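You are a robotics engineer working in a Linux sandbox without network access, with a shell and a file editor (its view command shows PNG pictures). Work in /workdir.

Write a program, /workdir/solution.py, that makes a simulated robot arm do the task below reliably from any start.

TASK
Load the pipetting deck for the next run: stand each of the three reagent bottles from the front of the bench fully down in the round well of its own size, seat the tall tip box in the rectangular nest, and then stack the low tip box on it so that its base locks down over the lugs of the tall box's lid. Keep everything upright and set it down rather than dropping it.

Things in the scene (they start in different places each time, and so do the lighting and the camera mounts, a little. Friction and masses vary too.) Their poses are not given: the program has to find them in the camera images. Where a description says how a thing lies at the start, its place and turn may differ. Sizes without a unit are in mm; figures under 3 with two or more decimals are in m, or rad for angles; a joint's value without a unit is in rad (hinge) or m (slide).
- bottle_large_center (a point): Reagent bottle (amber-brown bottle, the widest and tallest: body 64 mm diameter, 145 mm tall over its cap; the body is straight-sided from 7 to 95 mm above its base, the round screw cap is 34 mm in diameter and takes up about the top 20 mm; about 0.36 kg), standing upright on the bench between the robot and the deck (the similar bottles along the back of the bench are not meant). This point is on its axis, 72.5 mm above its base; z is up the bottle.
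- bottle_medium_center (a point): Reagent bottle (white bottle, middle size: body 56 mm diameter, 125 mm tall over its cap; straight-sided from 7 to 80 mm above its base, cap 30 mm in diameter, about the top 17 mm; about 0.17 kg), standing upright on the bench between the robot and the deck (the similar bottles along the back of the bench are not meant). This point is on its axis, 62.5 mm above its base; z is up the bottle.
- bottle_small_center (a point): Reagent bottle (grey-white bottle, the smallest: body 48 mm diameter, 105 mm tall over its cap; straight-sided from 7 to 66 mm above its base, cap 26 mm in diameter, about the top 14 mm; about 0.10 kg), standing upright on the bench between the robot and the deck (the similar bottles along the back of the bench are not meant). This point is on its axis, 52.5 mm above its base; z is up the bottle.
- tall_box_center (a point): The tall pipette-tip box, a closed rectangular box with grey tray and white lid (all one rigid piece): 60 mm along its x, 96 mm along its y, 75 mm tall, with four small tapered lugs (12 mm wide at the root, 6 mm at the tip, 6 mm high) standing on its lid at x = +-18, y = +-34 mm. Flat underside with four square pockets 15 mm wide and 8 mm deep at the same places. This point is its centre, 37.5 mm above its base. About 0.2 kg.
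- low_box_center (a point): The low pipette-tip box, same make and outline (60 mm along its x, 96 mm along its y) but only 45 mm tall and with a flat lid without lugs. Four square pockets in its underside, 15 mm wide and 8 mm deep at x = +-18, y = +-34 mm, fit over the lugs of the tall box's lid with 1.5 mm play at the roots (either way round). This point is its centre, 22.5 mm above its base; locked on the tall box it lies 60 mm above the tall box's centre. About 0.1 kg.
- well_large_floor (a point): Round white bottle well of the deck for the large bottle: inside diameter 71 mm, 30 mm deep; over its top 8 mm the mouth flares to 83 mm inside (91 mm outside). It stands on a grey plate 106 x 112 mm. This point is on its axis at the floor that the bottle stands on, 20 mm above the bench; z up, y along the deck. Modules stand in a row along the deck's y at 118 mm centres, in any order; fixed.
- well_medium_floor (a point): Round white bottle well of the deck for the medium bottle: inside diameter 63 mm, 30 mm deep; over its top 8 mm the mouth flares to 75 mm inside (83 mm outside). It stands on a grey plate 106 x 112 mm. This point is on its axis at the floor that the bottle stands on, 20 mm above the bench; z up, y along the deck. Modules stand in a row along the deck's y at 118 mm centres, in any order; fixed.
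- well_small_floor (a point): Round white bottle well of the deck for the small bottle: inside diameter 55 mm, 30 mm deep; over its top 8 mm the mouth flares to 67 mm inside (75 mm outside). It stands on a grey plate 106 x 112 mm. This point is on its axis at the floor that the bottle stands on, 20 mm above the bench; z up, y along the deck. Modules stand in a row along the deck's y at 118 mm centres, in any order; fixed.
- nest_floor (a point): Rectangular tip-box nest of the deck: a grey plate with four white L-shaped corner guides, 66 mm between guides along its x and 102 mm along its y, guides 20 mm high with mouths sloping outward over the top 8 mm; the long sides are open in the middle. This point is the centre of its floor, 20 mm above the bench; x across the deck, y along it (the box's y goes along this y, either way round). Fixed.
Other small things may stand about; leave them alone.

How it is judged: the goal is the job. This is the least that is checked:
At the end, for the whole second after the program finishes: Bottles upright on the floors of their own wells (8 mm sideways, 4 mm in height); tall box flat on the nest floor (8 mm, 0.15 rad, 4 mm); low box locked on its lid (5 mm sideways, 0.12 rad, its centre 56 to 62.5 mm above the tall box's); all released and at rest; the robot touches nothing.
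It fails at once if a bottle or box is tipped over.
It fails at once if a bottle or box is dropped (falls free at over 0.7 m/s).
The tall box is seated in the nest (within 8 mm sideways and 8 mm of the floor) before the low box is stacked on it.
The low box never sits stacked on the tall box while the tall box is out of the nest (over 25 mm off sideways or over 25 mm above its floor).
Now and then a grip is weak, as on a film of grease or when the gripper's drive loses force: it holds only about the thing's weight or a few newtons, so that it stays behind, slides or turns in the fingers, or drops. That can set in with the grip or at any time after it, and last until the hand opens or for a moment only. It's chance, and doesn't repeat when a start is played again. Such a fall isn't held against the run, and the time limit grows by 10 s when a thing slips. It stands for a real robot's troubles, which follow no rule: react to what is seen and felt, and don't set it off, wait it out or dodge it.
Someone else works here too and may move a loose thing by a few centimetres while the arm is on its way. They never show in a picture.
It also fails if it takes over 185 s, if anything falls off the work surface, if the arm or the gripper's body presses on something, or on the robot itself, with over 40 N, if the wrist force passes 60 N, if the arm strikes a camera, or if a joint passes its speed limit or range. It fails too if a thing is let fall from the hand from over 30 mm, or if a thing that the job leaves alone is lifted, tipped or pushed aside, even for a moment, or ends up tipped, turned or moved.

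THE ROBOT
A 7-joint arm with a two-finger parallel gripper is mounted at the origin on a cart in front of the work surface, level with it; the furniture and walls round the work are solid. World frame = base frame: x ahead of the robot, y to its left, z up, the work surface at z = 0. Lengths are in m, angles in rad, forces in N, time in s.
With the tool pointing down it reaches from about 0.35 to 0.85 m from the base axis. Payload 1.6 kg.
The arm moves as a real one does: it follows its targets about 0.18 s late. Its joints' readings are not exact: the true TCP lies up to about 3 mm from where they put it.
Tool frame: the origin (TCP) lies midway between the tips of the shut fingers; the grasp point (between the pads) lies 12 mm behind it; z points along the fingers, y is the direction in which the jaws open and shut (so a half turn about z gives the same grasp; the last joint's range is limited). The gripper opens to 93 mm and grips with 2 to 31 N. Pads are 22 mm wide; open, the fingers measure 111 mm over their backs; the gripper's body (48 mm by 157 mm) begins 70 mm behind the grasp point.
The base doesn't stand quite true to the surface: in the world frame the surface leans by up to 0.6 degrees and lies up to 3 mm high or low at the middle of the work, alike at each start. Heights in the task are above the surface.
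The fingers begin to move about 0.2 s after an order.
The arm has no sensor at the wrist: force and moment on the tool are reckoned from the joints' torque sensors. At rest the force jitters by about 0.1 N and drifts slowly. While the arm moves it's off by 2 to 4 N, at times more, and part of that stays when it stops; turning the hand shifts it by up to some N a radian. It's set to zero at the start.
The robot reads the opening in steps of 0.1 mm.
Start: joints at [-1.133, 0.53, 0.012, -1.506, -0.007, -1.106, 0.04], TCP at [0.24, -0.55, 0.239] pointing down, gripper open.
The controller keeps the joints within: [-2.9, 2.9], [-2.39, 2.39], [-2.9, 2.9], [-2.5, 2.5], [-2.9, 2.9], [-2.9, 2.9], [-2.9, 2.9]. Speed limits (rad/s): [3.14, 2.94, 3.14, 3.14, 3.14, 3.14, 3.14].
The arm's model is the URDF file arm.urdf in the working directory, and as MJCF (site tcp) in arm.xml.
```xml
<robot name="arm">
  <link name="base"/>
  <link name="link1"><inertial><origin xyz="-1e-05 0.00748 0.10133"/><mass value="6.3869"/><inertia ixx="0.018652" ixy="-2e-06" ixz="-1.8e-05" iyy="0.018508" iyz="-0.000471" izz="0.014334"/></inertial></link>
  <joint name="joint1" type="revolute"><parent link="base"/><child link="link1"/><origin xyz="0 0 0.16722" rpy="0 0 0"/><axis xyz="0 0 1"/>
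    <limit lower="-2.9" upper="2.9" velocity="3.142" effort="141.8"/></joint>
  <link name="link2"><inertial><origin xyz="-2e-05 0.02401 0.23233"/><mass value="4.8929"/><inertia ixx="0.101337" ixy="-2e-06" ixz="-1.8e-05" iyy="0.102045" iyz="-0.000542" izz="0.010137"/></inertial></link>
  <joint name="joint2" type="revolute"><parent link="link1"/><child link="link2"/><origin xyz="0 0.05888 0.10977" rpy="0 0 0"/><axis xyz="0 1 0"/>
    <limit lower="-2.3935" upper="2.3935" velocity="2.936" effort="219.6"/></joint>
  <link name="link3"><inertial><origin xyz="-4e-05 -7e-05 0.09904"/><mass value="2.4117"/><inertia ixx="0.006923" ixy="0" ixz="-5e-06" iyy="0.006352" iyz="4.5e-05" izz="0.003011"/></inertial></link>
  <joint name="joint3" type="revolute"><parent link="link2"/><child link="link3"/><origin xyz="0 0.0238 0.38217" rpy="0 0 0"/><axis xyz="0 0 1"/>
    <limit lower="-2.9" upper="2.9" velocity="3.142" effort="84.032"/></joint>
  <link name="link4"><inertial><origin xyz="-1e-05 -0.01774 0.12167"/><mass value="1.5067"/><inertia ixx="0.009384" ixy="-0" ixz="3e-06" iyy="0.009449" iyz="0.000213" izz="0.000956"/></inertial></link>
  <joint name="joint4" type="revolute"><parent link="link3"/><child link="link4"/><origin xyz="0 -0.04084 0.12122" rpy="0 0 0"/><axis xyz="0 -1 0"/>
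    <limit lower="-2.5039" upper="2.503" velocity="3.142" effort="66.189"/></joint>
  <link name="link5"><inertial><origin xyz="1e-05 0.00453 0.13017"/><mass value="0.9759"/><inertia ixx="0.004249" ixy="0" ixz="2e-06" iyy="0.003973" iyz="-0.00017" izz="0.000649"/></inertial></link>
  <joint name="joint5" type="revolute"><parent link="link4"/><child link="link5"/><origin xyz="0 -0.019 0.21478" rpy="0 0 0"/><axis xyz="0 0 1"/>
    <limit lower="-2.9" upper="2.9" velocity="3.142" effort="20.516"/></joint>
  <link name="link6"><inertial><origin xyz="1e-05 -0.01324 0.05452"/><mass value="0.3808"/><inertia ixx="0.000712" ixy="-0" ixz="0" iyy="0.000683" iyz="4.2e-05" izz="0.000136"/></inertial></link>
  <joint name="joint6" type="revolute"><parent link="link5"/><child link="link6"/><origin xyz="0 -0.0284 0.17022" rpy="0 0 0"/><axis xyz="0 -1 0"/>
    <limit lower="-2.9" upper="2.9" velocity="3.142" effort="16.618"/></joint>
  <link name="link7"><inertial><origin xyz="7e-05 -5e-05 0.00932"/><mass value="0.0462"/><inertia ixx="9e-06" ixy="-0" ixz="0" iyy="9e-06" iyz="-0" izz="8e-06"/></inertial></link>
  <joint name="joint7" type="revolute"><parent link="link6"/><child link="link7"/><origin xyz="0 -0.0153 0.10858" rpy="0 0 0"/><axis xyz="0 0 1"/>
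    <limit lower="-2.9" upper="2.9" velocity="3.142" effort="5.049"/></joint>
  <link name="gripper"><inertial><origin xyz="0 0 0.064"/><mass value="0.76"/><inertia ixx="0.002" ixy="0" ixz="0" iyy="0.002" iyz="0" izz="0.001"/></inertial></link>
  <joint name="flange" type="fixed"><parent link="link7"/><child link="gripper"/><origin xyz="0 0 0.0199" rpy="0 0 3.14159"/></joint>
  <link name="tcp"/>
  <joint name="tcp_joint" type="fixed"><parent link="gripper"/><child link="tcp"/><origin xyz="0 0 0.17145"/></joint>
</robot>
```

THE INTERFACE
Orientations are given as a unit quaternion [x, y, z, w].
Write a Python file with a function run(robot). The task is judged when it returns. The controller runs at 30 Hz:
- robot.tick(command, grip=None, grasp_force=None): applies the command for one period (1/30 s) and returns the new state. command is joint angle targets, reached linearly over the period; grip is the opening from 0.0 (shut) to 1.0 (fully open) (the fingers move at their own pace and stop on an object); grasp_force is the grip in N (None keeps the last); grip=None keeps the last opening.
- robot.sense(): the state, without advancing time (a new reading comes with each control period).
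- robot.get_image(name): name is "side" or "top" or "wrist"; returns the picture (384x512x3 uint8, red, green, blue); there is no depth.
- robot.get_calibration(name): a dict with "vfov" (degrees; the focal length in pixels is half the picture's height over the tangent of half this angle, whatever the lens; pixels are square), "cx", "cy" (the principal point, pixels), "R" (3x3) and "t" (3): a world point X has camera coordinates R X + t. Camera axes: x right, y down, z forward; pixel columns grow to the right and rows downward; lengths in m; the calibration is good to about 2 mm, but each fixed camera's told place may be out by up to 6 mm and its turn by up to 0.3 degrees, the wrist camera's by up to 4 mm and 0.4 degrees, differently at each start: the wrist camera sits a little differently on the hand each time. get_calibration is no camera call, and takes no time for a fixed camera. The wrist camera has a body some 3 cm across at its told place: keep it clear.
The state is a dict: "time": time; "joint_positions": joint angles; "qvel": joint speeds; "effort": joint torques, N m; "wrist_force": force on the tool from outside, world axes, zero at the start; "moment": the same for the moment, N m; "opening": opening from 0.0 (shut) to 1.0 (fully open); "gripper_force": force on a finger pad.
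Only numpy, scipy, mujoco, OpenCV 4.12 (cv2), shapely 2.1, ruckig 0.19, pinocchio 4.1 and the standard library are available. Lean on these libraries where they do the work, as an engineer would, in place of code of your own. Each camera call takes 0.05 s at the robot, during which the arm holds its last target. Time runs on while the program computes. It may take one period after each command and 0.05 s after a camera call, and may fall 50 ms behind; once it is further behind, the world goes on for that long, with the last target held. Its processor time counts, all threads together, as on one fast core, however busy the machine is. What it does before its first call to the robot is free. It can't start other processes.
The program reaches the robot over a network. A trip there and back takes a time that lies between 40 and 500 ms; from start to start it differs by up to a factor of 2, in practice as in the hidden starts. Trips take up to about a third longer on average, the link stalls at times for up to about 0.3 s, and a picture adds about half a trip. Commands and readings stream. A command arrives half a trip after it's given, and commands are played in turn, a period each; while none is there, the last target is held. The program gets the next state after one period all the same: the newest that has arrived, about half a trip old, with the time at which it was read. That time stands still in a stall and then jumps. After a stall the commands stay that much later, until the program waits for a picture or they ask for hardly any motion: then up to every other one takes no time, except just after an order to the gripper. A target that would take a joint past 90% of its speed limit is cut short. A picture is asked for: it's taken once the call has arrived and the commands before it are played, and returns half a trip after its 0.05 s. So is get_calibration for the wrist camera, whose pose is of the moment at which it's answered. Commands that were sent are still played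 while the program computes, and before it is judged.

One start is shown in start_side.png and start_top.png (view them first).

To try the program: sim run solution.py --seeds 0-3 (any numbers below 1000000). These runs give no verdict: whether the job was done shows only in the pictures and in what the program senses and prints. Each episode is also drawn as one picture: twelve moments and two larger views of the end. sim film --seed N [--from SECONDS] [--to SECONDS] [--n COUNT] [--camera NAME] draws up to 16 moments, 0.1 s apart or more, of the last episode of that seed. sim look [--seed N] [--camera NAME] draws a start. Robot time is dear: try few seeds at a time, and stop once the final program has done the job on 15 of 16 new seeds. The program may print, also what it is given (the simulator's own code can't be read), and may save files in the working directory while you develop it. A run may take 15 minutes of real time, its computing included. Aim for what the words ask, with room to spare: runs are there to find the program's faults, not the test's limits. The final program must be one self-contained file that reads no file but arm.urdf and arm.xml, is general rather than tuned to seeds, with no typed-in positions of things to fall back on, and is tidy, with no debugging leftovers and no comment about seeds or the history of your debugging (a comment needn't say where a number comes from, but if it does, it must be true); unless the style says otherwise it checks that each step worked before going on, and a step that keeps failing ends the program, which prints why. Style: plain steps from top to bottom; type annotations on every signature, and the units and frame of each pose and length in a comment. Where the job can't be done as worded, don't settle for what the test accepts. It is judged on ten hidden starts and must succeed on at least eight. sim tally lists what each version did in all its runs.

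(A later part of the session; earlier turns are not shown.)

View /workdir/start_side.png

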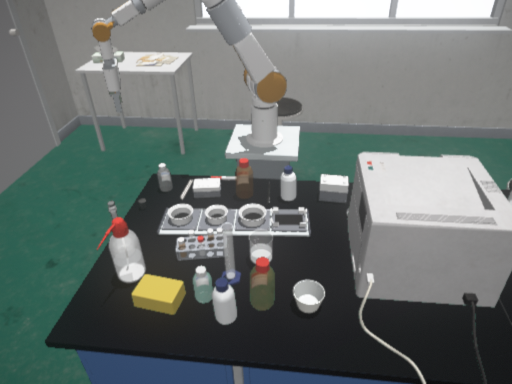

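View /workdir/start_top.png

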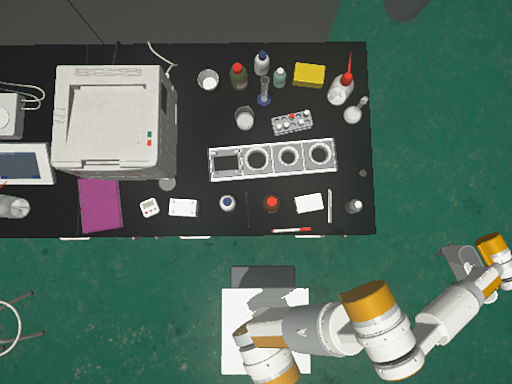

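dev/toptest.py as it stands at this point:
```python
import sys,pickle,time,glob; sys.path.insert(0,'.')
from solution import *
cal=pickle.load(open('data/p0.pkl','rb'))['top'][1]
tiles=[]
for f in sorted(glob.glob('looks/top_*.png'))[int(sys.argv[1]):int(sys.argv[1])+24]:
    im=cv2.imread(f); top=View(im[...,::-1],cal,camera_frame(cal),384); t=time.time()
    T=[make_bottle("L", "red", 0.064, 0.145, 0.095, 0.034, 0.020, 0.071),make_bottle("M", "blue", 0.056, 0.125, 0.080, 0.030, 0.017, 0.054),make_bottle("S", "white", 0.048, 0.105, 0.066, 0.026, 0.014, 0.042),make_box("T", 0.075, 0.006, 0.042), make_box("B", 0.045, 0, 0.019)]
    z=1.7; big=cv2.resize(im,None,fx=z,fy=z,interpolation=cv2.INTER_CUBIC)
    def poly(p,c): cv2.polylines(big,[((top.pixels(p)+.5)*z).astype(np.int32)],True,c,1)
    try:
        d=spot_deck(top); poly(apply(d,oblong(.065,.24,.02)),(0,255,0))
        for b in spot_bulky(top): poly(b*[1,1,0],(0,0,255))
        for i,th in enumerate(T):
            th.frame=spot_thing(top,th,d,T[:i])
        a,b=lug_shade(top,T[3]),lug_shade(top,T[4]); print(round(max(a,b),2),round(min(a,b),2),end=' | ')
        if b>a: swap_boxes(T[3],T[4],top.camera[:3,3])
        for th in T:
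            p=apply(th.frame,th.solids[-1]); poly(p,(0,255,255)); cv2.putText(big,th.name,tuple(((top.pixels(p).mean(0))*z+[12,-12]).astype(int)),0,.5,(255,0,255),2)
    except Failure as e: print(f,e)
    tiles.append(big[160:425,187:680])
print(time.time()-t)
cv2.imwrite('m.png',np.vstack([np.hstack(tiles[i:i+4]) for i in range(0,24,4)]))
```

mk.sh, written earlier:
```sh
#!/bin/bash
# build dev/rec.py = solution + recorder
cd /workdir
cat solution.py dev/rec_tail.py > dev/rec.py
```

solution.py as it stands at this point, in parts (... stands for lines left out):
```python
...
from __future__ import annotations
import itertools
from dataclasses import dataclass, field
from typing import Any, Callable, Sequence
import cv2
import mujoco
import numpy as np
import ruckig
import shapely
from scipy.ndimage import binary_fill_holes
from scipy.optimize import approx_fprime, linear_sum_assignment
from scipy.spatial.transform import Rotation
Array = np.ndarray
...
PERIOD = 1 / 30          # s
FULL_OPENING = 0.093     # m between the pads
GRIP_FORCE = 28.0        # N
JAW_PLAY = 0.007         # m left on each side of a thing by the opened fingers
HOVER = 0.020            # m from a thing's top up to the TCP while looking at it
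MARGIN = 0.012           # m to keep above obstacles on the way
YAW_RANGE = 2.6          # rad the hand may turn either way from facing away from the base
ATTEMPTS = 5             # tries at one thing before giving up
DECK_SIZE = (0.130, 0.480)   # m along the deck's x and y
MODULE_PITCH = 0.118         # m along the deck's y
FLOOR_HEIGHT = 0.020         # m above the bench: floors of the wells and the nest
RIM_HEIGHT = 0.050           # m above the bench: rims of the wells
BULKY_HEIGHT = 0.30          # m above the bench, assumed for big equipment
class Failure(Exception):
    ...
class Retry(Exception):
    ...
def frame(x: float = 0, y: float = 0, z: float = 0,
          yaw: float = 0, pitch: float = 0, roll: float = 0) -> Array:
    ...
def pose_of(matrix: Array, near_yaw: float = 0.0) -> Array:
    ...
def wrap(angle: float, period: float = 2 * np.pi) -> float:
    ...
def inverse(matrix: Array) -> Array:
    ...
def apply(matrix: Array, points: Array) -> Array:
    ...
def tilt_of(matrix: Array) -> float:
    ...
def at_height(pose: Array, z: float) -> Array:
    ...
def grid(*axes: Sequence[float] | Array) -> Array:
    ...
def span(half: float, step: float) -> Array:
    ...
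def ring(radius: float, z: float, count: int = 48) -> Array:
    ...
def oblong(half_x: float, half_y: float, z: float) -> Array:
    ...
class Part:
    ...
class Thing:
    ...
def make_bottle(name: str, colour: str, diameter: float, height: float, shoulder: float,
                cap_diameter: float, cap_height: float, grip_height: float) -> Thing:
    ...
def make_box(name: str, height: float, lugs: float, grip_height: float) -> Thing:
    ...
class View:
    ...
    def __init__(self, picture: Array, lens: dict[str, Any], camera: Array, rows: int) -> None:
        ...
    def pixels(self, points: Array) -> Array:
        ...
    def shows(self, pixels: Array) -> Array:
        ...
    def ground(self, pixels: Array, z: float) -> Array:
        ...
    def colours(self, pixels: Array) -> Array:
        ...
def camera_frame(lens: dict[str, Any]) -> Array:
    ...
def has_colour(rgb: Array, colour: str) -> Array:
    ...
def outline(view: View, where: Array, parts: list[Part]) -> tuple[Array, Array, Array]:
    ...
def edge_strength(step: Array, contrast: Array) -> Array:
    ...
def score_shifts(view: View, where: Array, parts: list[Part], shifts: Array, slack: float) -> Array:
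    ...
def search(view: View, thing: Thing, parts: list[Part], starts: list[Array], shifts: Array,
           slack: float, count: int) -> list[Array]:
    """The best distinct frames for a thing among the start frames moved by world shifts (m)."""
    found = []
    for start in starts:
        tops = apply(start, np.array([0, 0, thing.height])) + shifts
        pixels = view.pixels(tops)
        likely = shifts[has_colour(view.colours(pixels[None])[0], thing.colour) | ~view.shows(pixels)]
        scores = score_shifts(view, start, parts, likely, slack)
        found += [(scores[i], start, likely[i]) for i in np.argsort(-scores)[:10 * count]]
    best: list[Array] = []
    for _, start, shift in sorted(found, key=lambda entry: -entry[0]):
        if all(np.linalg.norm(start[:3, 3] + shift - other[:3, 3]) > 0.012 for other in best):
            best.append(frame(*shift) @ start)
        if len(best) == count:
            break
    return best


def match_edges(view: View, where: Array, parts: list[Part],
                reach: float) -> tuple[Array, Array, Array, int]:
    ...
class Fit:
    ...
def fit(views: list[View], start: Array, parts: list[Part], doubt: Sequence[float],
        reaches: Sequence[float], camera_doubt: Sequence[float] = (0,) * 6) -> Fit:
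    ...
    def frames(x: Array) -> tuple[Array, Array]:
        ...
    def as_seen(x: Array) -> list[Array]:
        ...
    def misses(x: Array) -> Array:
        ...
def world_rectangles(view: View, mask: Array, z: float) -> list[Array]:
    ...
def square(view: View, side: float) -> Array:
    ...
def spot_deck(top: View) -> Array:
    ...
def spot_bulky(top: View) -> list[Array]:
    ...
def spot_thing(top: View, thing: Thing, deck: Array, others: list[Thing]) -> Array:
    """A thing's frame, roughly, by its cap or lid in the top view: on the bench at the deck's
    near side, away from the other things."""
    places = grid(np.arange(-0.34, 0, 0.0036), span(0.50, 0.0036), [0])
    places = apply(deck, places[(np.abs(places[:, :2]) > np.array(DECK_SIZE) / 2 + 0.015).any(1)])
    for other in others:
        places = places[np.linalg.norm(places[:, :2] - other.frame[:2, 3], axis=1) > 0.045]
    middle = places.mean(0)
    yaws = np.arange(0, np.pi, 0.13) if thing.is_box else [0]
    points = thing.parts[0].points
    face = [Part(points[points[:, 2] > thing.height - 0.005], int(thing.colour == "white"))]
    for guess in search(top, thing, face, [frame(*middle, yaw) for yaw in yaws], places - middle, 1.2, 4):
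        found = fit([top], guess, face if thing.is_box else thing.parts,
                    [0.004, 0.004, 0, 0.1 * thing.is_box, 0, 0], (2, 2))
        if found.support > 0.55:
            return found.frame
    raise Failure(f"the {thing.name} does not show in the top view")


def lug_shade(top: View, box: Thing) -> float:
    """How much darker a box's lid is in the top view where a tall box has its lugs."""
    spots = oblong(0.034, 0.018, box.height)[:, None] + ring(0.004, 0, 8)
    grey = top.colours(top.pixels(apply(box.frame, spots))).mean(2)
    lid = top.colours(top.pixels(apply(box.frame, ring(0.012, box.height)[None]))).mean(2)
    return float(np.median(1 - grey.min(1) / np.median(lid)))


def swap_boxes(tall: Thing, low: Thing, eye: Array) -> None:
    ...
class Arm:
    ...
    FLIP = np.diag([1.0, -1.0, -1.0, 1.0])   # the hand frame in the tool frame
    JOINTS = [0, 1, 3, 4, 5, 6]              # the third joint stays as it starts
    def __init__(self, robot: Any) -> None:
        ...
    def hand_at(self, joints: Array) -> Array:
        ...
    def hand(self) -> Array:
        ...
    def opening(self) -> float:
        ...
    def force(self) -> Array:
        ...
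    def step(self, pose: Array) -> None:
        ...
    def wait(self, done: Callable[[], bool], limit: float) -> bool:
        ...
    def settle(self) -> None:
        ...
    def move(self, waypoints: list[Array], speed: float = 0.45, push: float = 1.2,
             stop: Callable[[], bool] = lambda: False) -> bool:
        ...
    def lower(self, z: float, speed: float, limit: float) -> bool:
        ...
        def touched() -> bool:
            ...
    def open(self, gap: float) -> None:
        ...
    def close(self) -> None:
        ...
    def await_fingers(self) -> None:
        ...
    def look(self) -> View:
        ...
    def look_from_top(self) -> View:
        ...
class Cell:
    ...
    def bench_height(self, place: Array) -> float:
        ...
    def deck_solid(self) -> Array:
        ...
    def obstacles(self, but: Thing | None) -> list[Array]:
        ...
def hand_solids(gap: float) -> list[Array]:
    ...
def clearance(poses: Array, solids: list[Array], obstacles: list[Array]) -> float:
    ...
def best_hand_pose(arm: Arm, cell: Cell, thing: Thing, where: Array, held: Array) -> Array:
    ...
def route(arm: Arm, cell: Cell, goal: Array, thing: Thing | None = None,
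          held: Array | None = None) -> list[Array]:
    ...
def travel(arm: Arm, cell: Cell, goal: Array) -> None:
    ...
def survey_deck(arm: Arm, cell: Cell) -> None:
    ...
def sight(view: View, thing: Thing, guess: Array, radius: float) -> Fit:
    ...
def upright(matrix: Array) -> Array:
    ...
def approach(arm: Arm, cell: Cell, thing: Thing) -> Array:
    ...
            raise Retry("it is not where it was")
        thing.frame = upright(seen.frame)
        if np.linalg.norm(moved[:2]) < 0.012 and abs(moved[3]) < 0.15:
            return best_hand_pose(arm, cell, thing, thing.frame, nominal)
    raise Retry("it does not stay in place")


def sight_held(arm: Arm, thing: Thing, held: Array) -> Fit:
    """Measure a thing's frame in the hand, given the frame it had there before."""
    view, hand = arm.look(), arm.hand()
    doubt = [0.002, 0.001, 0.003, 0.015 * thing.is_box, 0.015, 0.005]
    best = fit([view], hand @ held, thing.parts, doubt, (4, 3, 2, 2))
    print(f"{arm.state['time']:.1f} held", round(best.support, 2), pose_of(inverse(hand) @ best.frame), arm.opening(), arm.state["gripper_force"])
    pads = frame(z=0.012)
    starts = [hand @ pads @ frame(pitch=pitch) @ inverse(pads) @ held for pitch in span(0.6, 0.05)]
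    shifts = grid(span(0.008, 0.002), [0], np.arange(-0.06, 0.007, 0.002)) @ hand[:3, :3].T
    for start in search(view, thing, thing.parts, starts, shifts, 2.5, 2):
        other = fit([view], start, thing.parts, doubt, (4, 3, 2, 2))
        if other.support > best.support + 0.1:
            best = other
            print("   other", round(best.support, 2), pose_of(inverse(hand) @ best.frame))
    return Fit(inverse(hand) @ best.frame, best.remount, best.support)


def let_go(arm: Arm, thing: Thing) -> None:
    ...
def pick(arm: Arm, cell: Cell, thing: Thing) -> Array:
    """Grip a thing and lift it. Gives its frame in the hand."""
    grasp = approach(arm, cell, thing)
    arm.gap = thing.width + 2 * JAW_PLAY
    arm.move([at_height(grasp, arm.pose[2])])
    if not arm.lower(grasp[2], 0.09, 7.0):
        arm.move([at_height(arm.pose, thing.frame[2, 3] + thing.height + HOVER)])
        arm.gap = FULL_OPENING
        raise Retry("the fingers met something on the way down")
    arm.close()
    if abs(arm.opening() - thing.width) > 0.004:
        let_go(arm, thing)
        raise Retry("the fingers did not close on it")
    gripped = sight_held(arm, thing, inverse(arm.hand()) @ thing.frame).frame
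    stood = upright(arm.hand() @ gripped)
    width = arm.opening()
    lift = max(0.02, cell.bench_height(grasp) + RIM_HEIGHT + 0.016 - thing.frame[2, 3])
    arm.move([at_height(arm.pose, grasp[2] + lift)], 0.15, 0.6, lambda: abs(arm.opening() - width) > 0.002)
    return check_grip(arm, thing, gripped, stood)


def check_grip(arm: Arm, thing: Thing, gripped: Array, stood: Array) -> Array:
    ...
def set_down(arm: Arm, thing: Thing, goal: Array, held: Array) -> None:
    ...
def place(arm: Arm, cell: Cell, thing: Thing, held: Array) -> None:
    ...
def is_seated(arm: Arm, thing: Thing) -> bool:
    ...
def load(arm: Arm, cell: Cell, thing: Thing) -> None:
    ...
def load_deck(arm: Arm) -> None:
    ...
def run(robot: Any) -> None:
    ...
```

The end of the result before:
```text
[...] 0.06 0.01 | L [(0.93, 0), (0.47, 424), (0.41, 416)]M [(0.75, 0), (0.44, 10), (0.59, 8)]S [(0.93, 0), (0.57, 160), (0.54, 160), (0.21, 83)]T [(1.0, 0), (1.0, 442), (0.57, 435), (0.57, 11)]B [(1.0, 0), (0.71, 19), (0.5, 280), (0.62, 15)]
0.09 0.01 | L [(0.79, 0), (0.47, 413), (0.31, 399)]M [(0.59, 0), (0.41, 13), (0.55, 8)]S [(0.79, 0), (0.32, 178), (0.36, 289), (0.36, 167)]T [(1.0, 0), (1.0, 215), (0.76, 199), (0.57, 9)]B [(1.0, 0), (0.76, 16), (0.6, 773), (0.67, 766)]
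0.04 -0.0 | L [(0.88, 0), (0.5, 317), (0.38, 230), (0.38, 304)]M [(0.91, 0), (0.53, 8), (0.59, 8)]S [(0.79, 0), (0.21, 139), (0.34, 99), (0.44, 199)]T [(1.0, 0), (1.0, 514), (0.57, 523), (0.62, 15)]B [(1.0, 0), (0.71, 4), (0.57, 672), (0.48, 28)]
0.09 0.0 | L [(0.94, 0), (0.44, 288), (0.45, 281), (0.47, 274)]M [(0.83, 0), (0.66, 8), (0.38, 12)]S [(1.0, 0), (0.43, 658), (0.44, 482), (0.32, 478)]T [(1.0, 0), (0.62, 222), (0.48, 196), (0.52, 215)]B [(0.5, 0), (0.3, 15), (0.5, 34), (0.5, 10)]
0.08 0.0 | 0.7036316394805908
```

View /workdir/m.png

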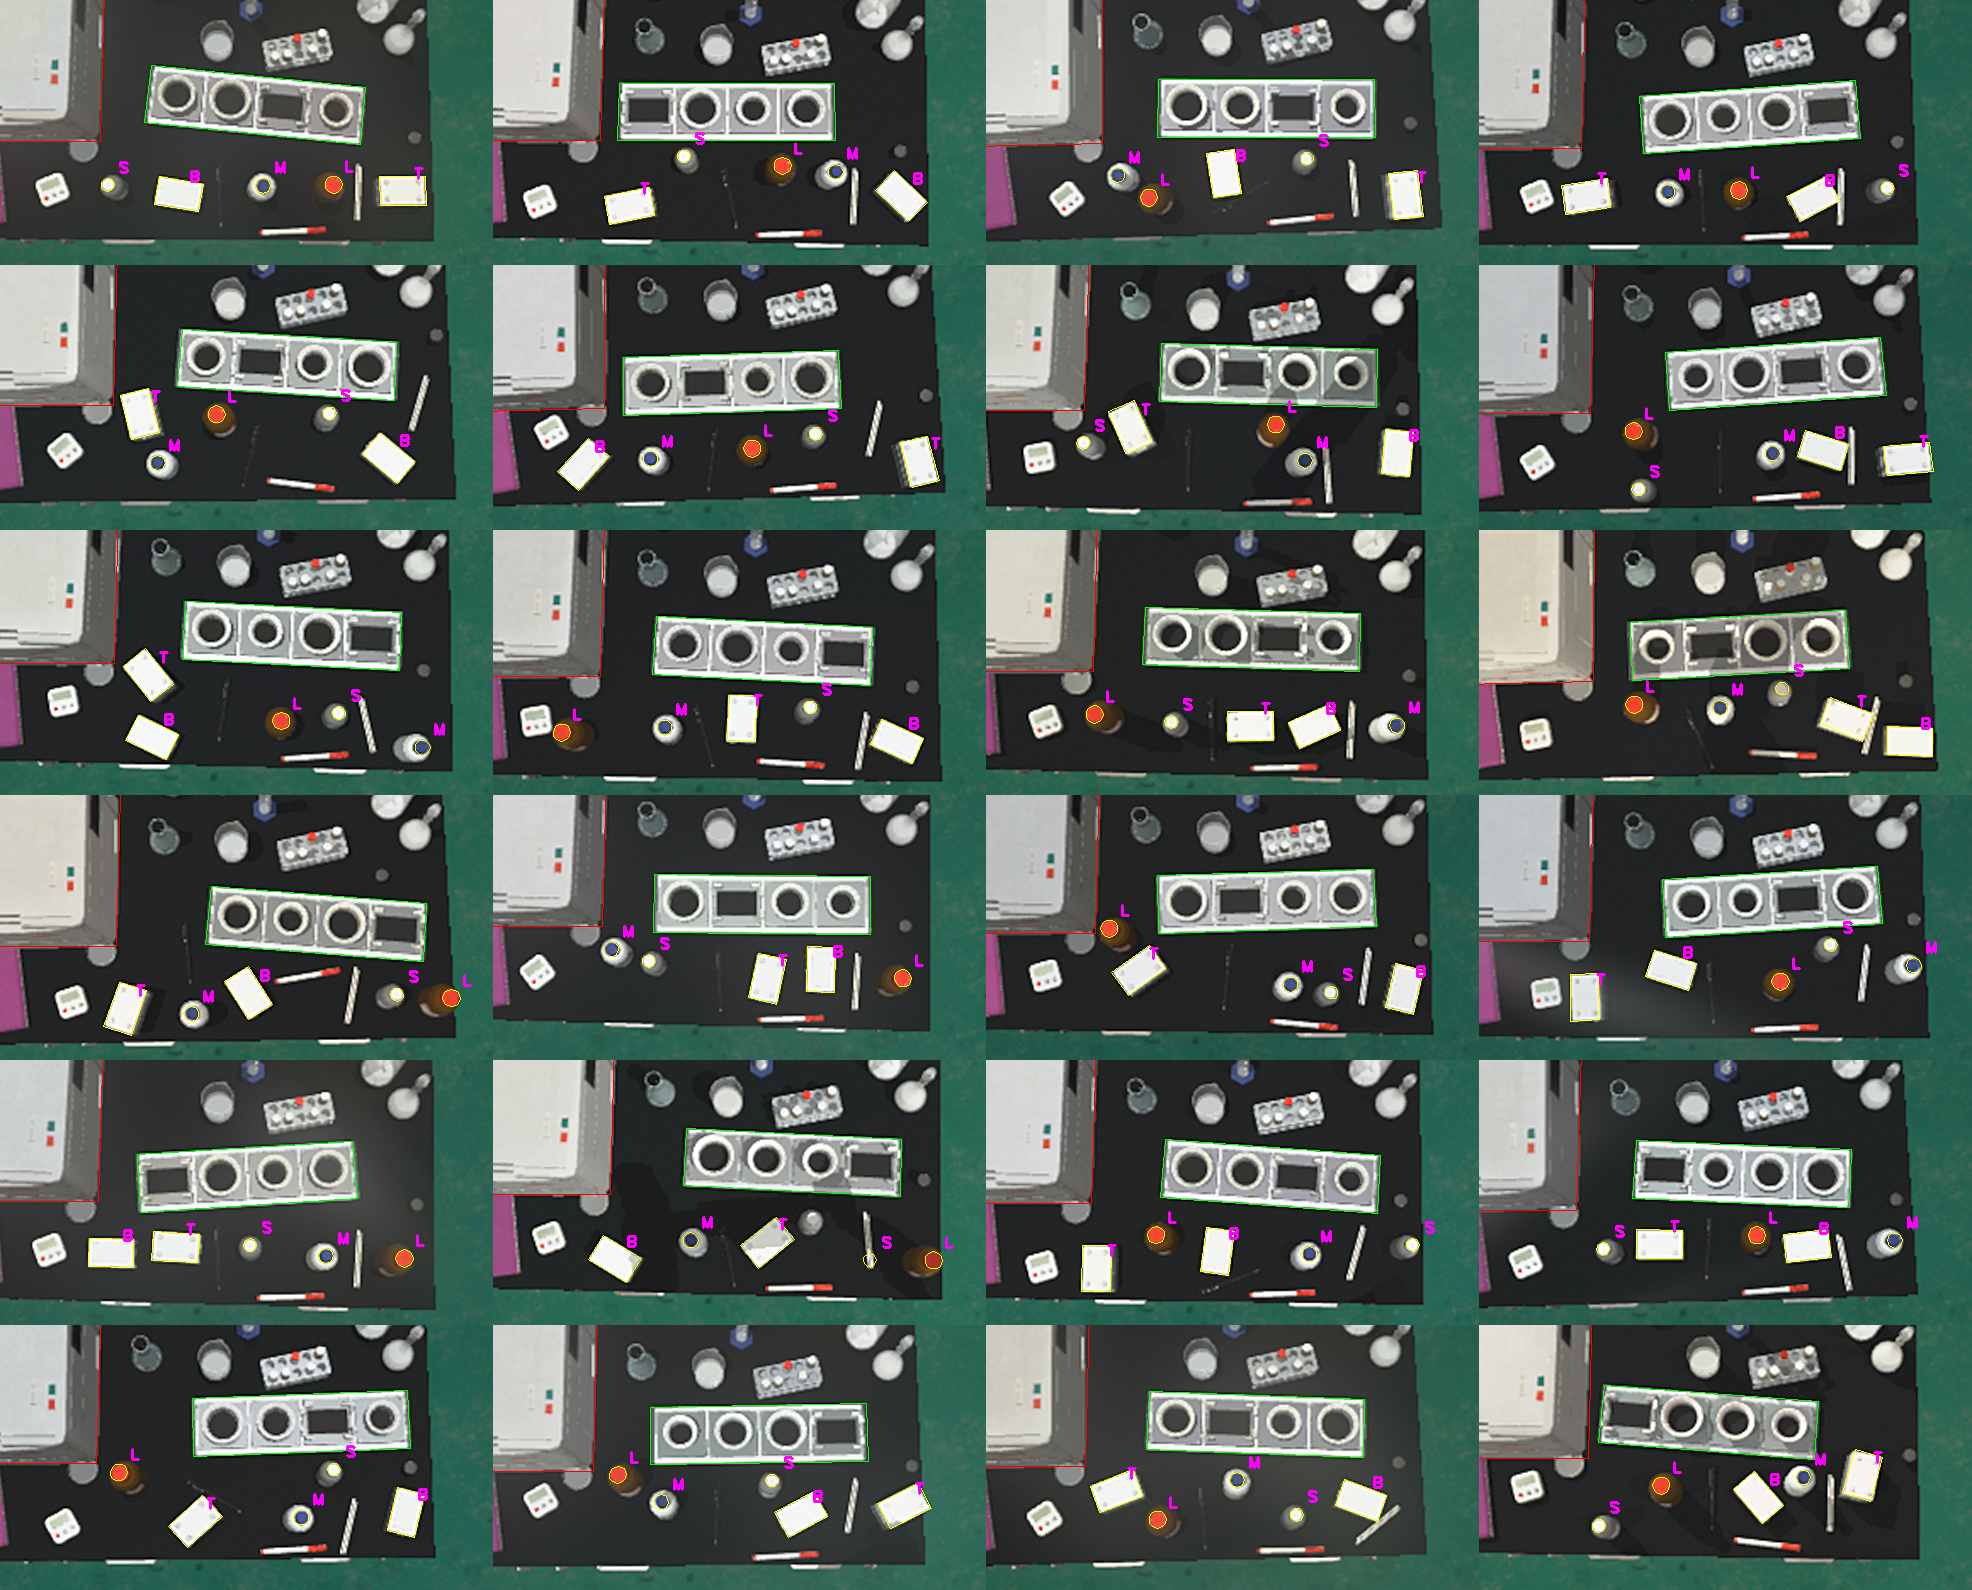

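```bash
cd /workdir; python - <<'E'
s=open('solution.py').read()
s=s.replace('''    found = []
    for start in starts:
        tops = apply(start, np.array([0, 0, thing.height])) + shifts
        pixels = view.pixels(tops)
        likely = shifts[has_colour(view.colours(pixels[None])[0], thing.colour) | ~view.shows(pixels)]
''','''    spots = oblong(0.032, 0.016, thing.height) if thing.is_box else ring(0.004, thing.height, 2)
    found = []
    for start in starts:
        pixels = view.pixels(apply(start, spots) + shifts[:, None])
        likely = shifts[(has_colour(view.colours(pixels), thing.colour) | ~view.shows(pixels)).all(1)]
''').replace("[:10 * count]","[:20 * count]")
a=s.index("    for guess in search(top, thing, face"); b=s.index("def lug_shade")
s=s[:a]+'''    guesses = search(top, thing, face, [frame(*middle, yaw) for yaw in yaws], places - middle,
                     1.2, 1 if thing.is_box else 12)
    fits = [fit([top], guess, face if thing.is_box else thing.parts,
                [0.004, 0.004, 0, 0.1 * thing.is_box, 0, 0], (2, 2)) for guess in guesses]
    if not fits:
        raise Failure(f"the {thing.name} does not show in the top view")
    return max(fits, key=lambda found: found.support).frame


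'''+s[b:]
s=s.replace('''    fits = [fit([top], guess, face if''','''    guesses = guesses if thing.colour == "white" else guesses[:1]
    fits = [fit([top], guess, face if''')
open('solution.py','w').write(s)
E
for s in $(seq 124 147); do p=$(sim look --seed $s --camera top | sed 's/picture: //'); cp $p looks/top_$s.png; done
OMP_NUM_THREADS=1 python dev/toptest.py 0 && cp m.png m0.png && OMP_NUM_THREADS=1 python dev/toptest.py 24 && dev/mk.sh && sim run dev/rec.py --seeds 0
```

View /workdir/m.png

```text
0.11 0.0 | 0.06 0.0 | 0.07 -0.0 | 0.11 0.0 | 0.05 0.0 | 0.1 0.01 | 0.08 -0.0 | 0.09 0.0 | 0.06 -0.0 | 0.08 0.01 | 0.1 0.0 | 0.09 -0.0 | 0.09 0.0 | 0.06 0.01 | 0.08 0.0 | 0.09 0.0 | 0.08 0.02 | 0.1 0.0 | 0.09 0.0 | 0.06 0.01 | 0.09 0.01 | 0.04 -0.0 | 0.09 0.0 | 0.08 0.0 | 1.1795544624328613
0.09 0.01 | 0.08 0.01 | 0.1 0.0 | 0.05 0.0 | 0.08 -0.0 | 0.11 0.0 | 0.05 -0.0 | 0.1 -0.0 | 0.12 -0.0 | 0.07 -0.0 | 0.07 0.0 | 0.04 -0.0 | 0.07 0.0 | 0.06 0.0 | 0.05 0.0 | 0.07 -0.0 | 0.14 0.0 | 0.09 -0.0 | 0.08 0.01 | 0.05 -0.0 | 0.08 0.01 | 0.08 0.01 | 0.1 -0.0 | 0.09 0.0 | 1.1448934078216553
seed 0: ran (83.09 s, 2.52 s of it while the program computed)
  peaks (forces smoothed over 0.04 s; joint_speed as a share of its limit): {'wrist_N': 15.45, 'joint_speed': 0.48}
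  printed:
    data/r_1799223223364.pkl
    deck [2 3 1 0] [[0.31 0.37 0.83 0.51]
     [0.34 0.35 0.39 0.92]
     [0.37 0.95 0.33 0.55]
     [0.95 0.52 0.59 0.58]] 0.9322033898305084 0.952887537993921 [ 0.6383 -0.0426  0.0022 -0.0957  0.0017  0.006 ] [ 0.0002 -0.0016 -0.0006  0.0152  0.0013  0.0026]
    top error [-0.0037 -0.0018 -0.    ] 0.9428571428571428 9.45
    11.3 seen large bottle 0.87 [-0.0003 -0.001  -0.0036  0.     -0.0006 -0.004 ]
    14.5 held 0.8 [-0.0002 -0.0001 -0.0712 -1.4703 -0.0032 -0.0035] 0.06202028534649216 28.009337967960164
    16.0 held 0.81 [-0.0002 -0.0001 -0.071  -1.4703 -0.0033 -0.0048] 0.06202028534649216 27.994160688249394
    18.0 held 0.78 [-0.0002 -0.0002 -0.0711 -1.4703 -0.0039 -0.0049] 0.06202028534649216 27.994426951627247
    21.3 down free False -0.003259563141113919 [-6.7204 -8.2179  4.1668]
    23.4 seated? 0.79 [ 0.0006  0.0004 -0.0036 -1.4746 -0.0013 -0.001 ]
    25.6 seen medium bottle 0.55 [-0.0011  0.0003 -0.0002  0.      0.0032  0.0006]
    29.0 held 0.49 [ 0.001   0.0014 -0.0533 -1.4705  0.0189  0.0039] 0.05454796181077022 27.852021883009
       other 0.79 [ 0.003   0.002  -0.0572 -1.4694  0.0204  0.0451]
    30.6 held 0.8 [ 0.003   0.002  -0.0567 -1.4693  0.0215  0.0423] 0.05454796181077022 27.85024976794375
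    33.0 held 0.68 [ 0.0029  0.002  -0.0567 -1.4693  0.0219  0.0415] 0.05454796181077022 27.85110520751914
    36.3 down free False -0.0029241575120827062 [ -6.8691 -10.6803   7.4614]
    38.4 seated? 0.62 [-0.0041 -0.0035 -0.0036 -1.4738 -0.0002  0.001 ]
    medium bottle: it is not down in its seat
    39.1 seen medium bottle 0.6 [ 0.     -0.0001 -0.0002  0.     -0.0009  0.001 ]
    42.1 held 0.52 [-0.0001 -0.0013 -0.0542 -1.4692 -0.0039  0.0034] 0.05465470928985196 27.869058211217634
    43.4 held 0.45 [-0.0002 -0.0006 -0.0544 -1.4692  0.0024  0.0048] 0.05465470928985196 27.834213129244745
       other 0.58 [ 0.0059  0.0005 -0.0538 -1.4687  0.0071  0.0552]
    47.3 down free False 0.0003330279740843406 [-12.9728  -4.4456  14.0797]
    medium bottle: it slipped in the fingers
    49.7 seen medium bottle 0.64 [ 0.0005 -0.0028 -0.0007  0.      0.0013  0.0021]
    53.1 held 0.49 [-0.0001 -0.0008 -0.0535 -1.4677  0.0013  0.0043] 0.05465470928985196 27.858174335775345
       other 0.71 [ 0.0049  0.0015 -0.0529 -1.4667  0.018   0.0472]
    54.4 held 0.68 [ 0.0041  0.002  -0.0536 -1.4665  0.022   0.0434] 0.05465470928985196 27.81713247517473
    55.5 held 0.67 [ 0.004   0.002  -0.0534 -1.4665  0.0222  0.0418] 0.05465470928985196 27.817408076516585
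    58.9 down free False -0.002953499747099575 [-7.056  -9.0122  6.6901]
    61.1 seated? 0.62 [-0.004  -0.0035 -0.0037 -1.4715 -0.0002  0.0014]
    medium bottle: it is not down in its seat
    61.8 seen medium bottle 0.6 [ 0.     -0.0001 -0.0001  0.     -0.0006  0.0012]
    64.8 held 0.51 [-0.0001 -0.0012 -0.0539 -1.4662 -0.0029  0.0027] 0.05465470928985196 27.85267182844109
    66.2 held 0.43 [-0.0002 -0.0006 -0.0542 -1.4662  0.0027  0.0039] 0.05465470928985196 27.821693873702316
    67.1 held 0.45 [-0.     -0.001  -0.0542 -1.4662 -0.0018  0.0051] 0.05465470928985196 27.822442120086635
       other 0.56 [ 0.011  -0.0013 -0.0544 -1.4671 -0.0144  0.1032]
    69.7 down free False 0.01411368598334456 [-1.5915 -7.6601 -3.7146]
    72.1 seated? 0.53 [-0.0011 -0.0012  0.0095 -1.4711  0.0025  0.0005]
    medium bottle: it is not down in its seat
    72.8 seen medium bottle 0.53 [ 0.0003 -0.0003 -0.0015  0.      0.0025  0.0006]
    75.9 held 0.52 [-0.0006  0.0018 -0.0572 -1.4659  0.0174  0.0007] 0.05454796181077022 27.972722137346864
    77.2 held 0.47 [-0.0006  0.002  -0.0577 -1.4659  0.0185  0.0029] 0.05454796181077022 27.918607285246253
       other 0.69 [ 0.0101 -0.0006 -0.0667 -1.4675 -0.0181  0.1517]
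    79.8 down free False 0.011423890187923391 [-1.1714 -6.7992  2.721 ]
    medium bottle: it slipped in the fingers
    Stopped: the medium bottle could not be loaded in 5 tries.
seed 0 drawn, picture: /workdir/pics/film_5_0.png
1 run
```

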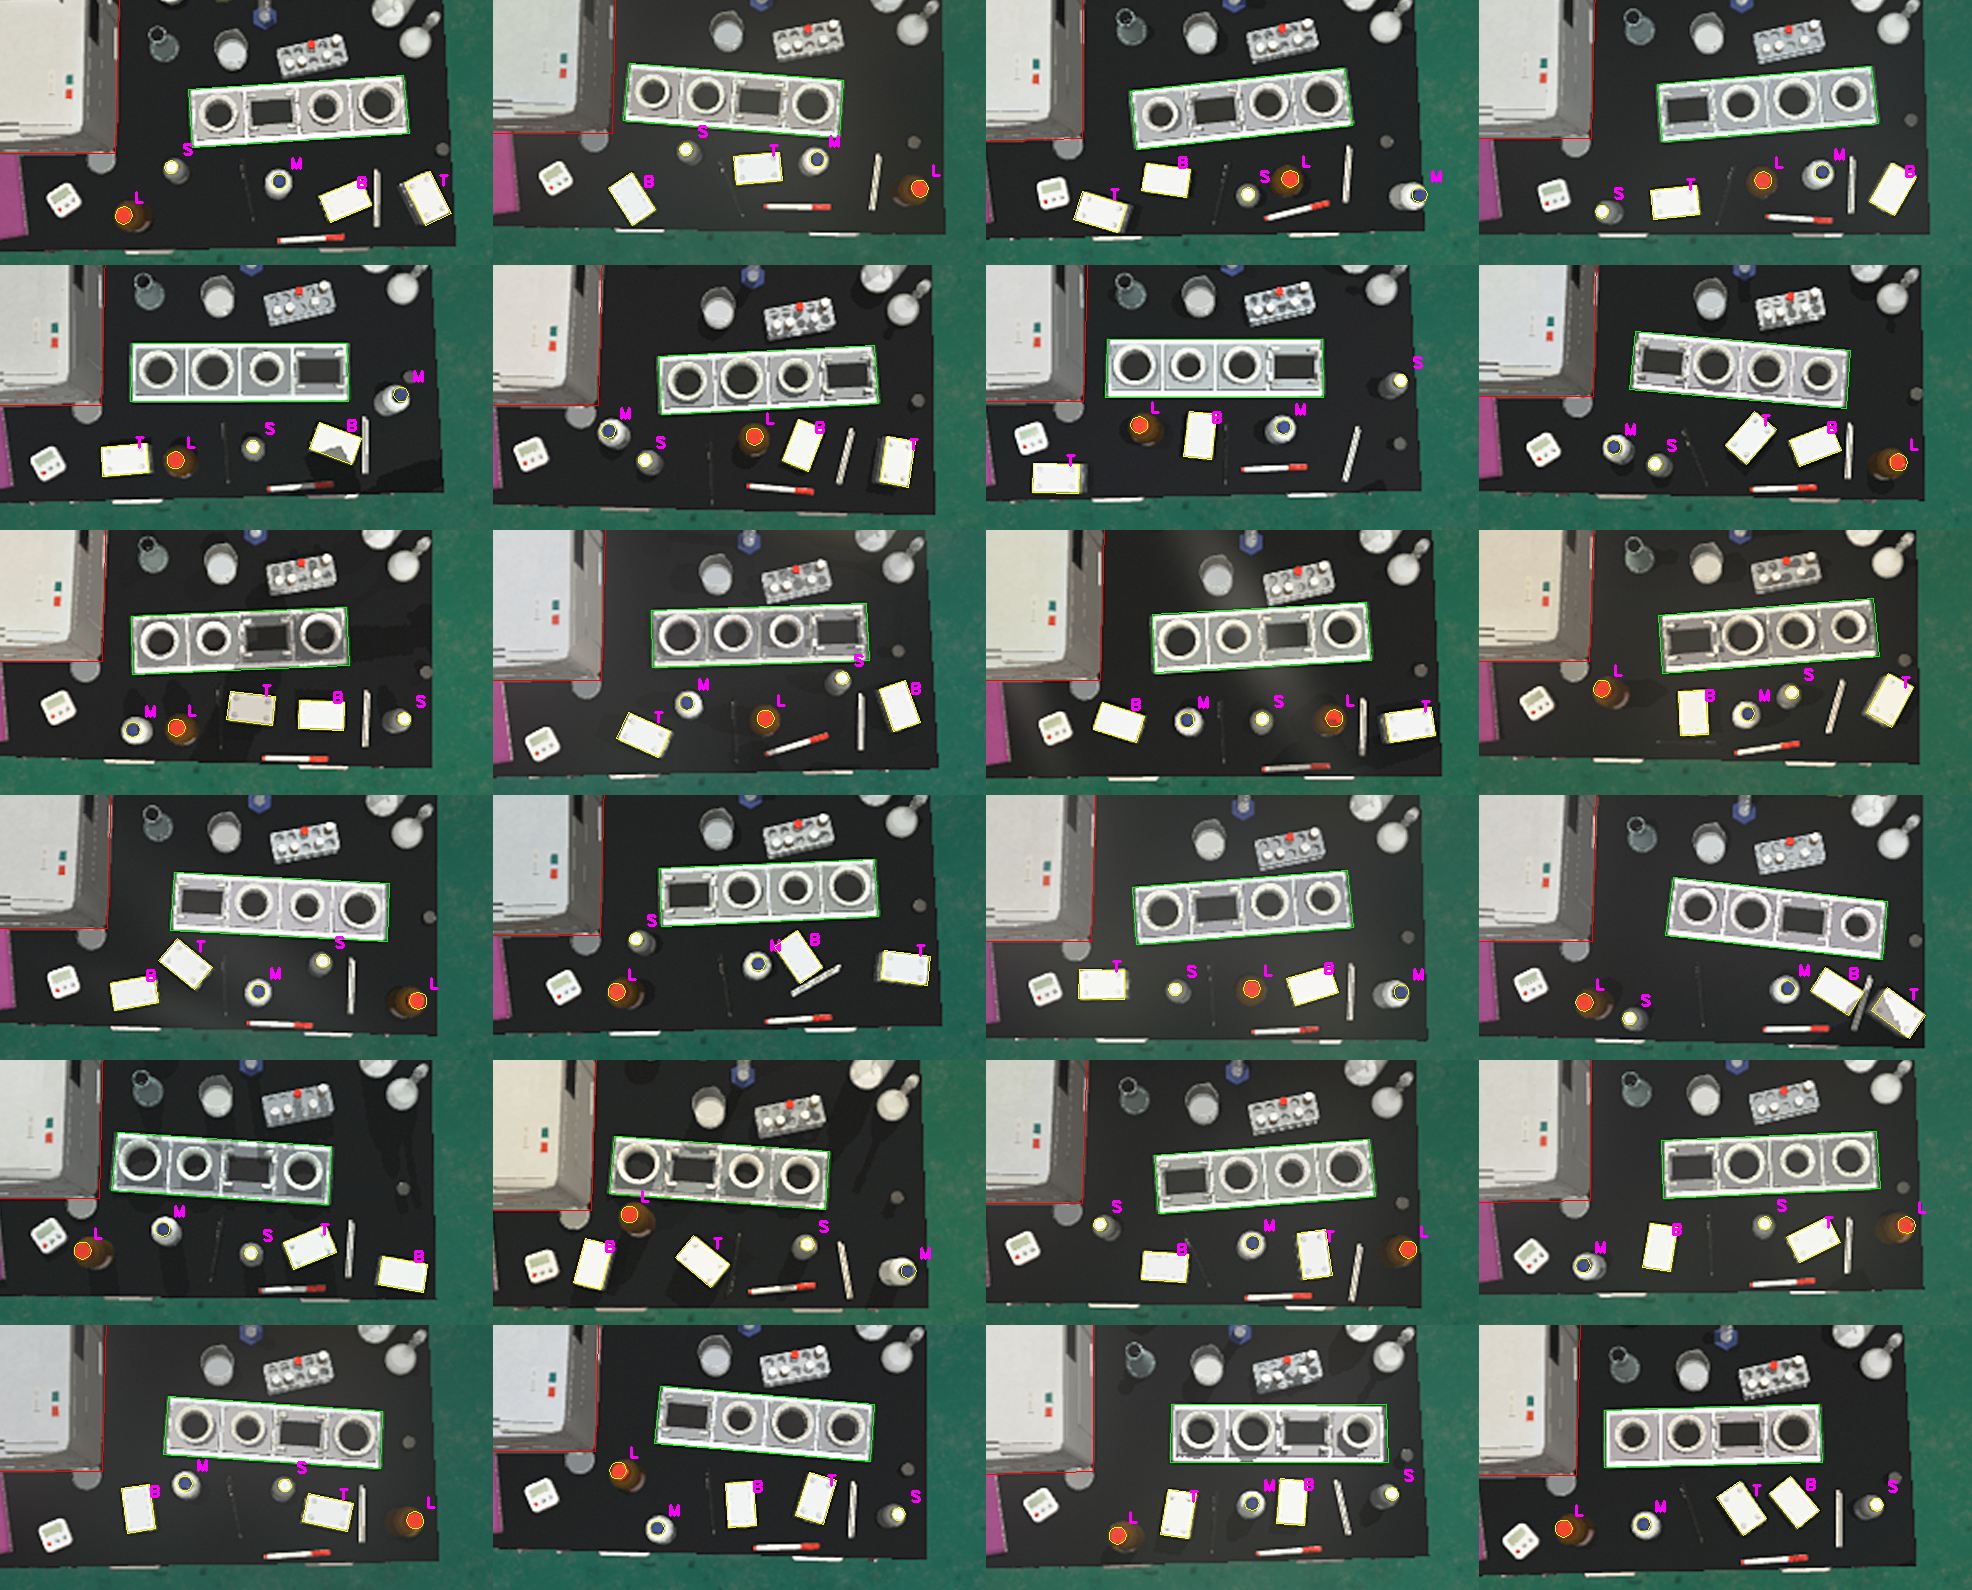

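```bash
cd /workdir; cat > dev/ov.py <<'E'
import sys,pickle,glob; sys.path.insert(0,'.')
from solution import *
np.set_printoptions(precision=4,suppress=True,linewidth=160)
def things():
    try: return {t.name:t for t in make_things()}
    except NameError: return {t.name:t for t in [make_bottle("large bottle", "red", 0.064, 0.145, 0.095, 0.034, 0.020, 0.071),make_bottle("medium bottle", "blue", 0.056, 0.125, 0.080, 0.030, 0.017, 0.054),make_bottle("small bottle", "white", 0.048, 0.105, 0.066, 0.026, 0.014, 0.042),make_box("tall box", 0.075, 0.006, 0.042), make_box("low box", 0.045, 0, 0.019)]}
TH=things()
def load_(f):
    if isinstance(f,int): f=sorted(glob.glob('data/r_*'))[f]
    return pickle.load(open(f,'rb'))
def entries(o):
    for kind,i,name,F,sup,mount,hand in o['log']:
        W=hand@F if kind=='sight_held' else F
        yield kind,i,name,W,sup,View(o['images'][i][1],o['cal']['wrist'],hand@mount,350),hand
def tile(im,v,W,parts,txt,z=2):
    big=cv2.resize(im[...,::-1],None,fx=z,fy=z,interpolation=cv2.INTER_CUBIC).copy()
    p,_,_=outline(v,W,parts)
    for u in (v.pixels(apply(W,p))+.5)*z-.5: cv2.circle(big,tuple(int(round(a)) for a in u),1,(0,255,0),-1)
    t=big[int(110*z):int(370*z),int(115*z):int(365*z)].copy(); cv2.putText(t,txt,(5,15),0,.5,(0,255,255),1); return t
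def sheet(T,n=4,f='m.png'):
    while len(T)%n: T.append(T[0]*0)
    cv2.imwrite(f,np.vstack([np.hstack(T[i:i+n]) for i in range(0,len(T),n)]))
if __name__=='__main__':
    a=sys.argv[1]; o=load_(int(a) if len(a)<4 else glob.glob(f'data/r_*{a}.pkl')[0]); E=list(entries(o))[int(sys.argv[2]):int(sys.argv[3])]
    sheet([tile(o['images'][i][1],v,W,TH[n].parts,f"{o['images'][i][2]['time']:.1f} {k} {n} {s:.2f}",2 if len(E)<=12 else 1.3) for k,i,n,W,s,v,h in E],4 if len(E)<=12 else 6)
E
python dev/ov.py -1 0 12
```

View /workdir/m.png

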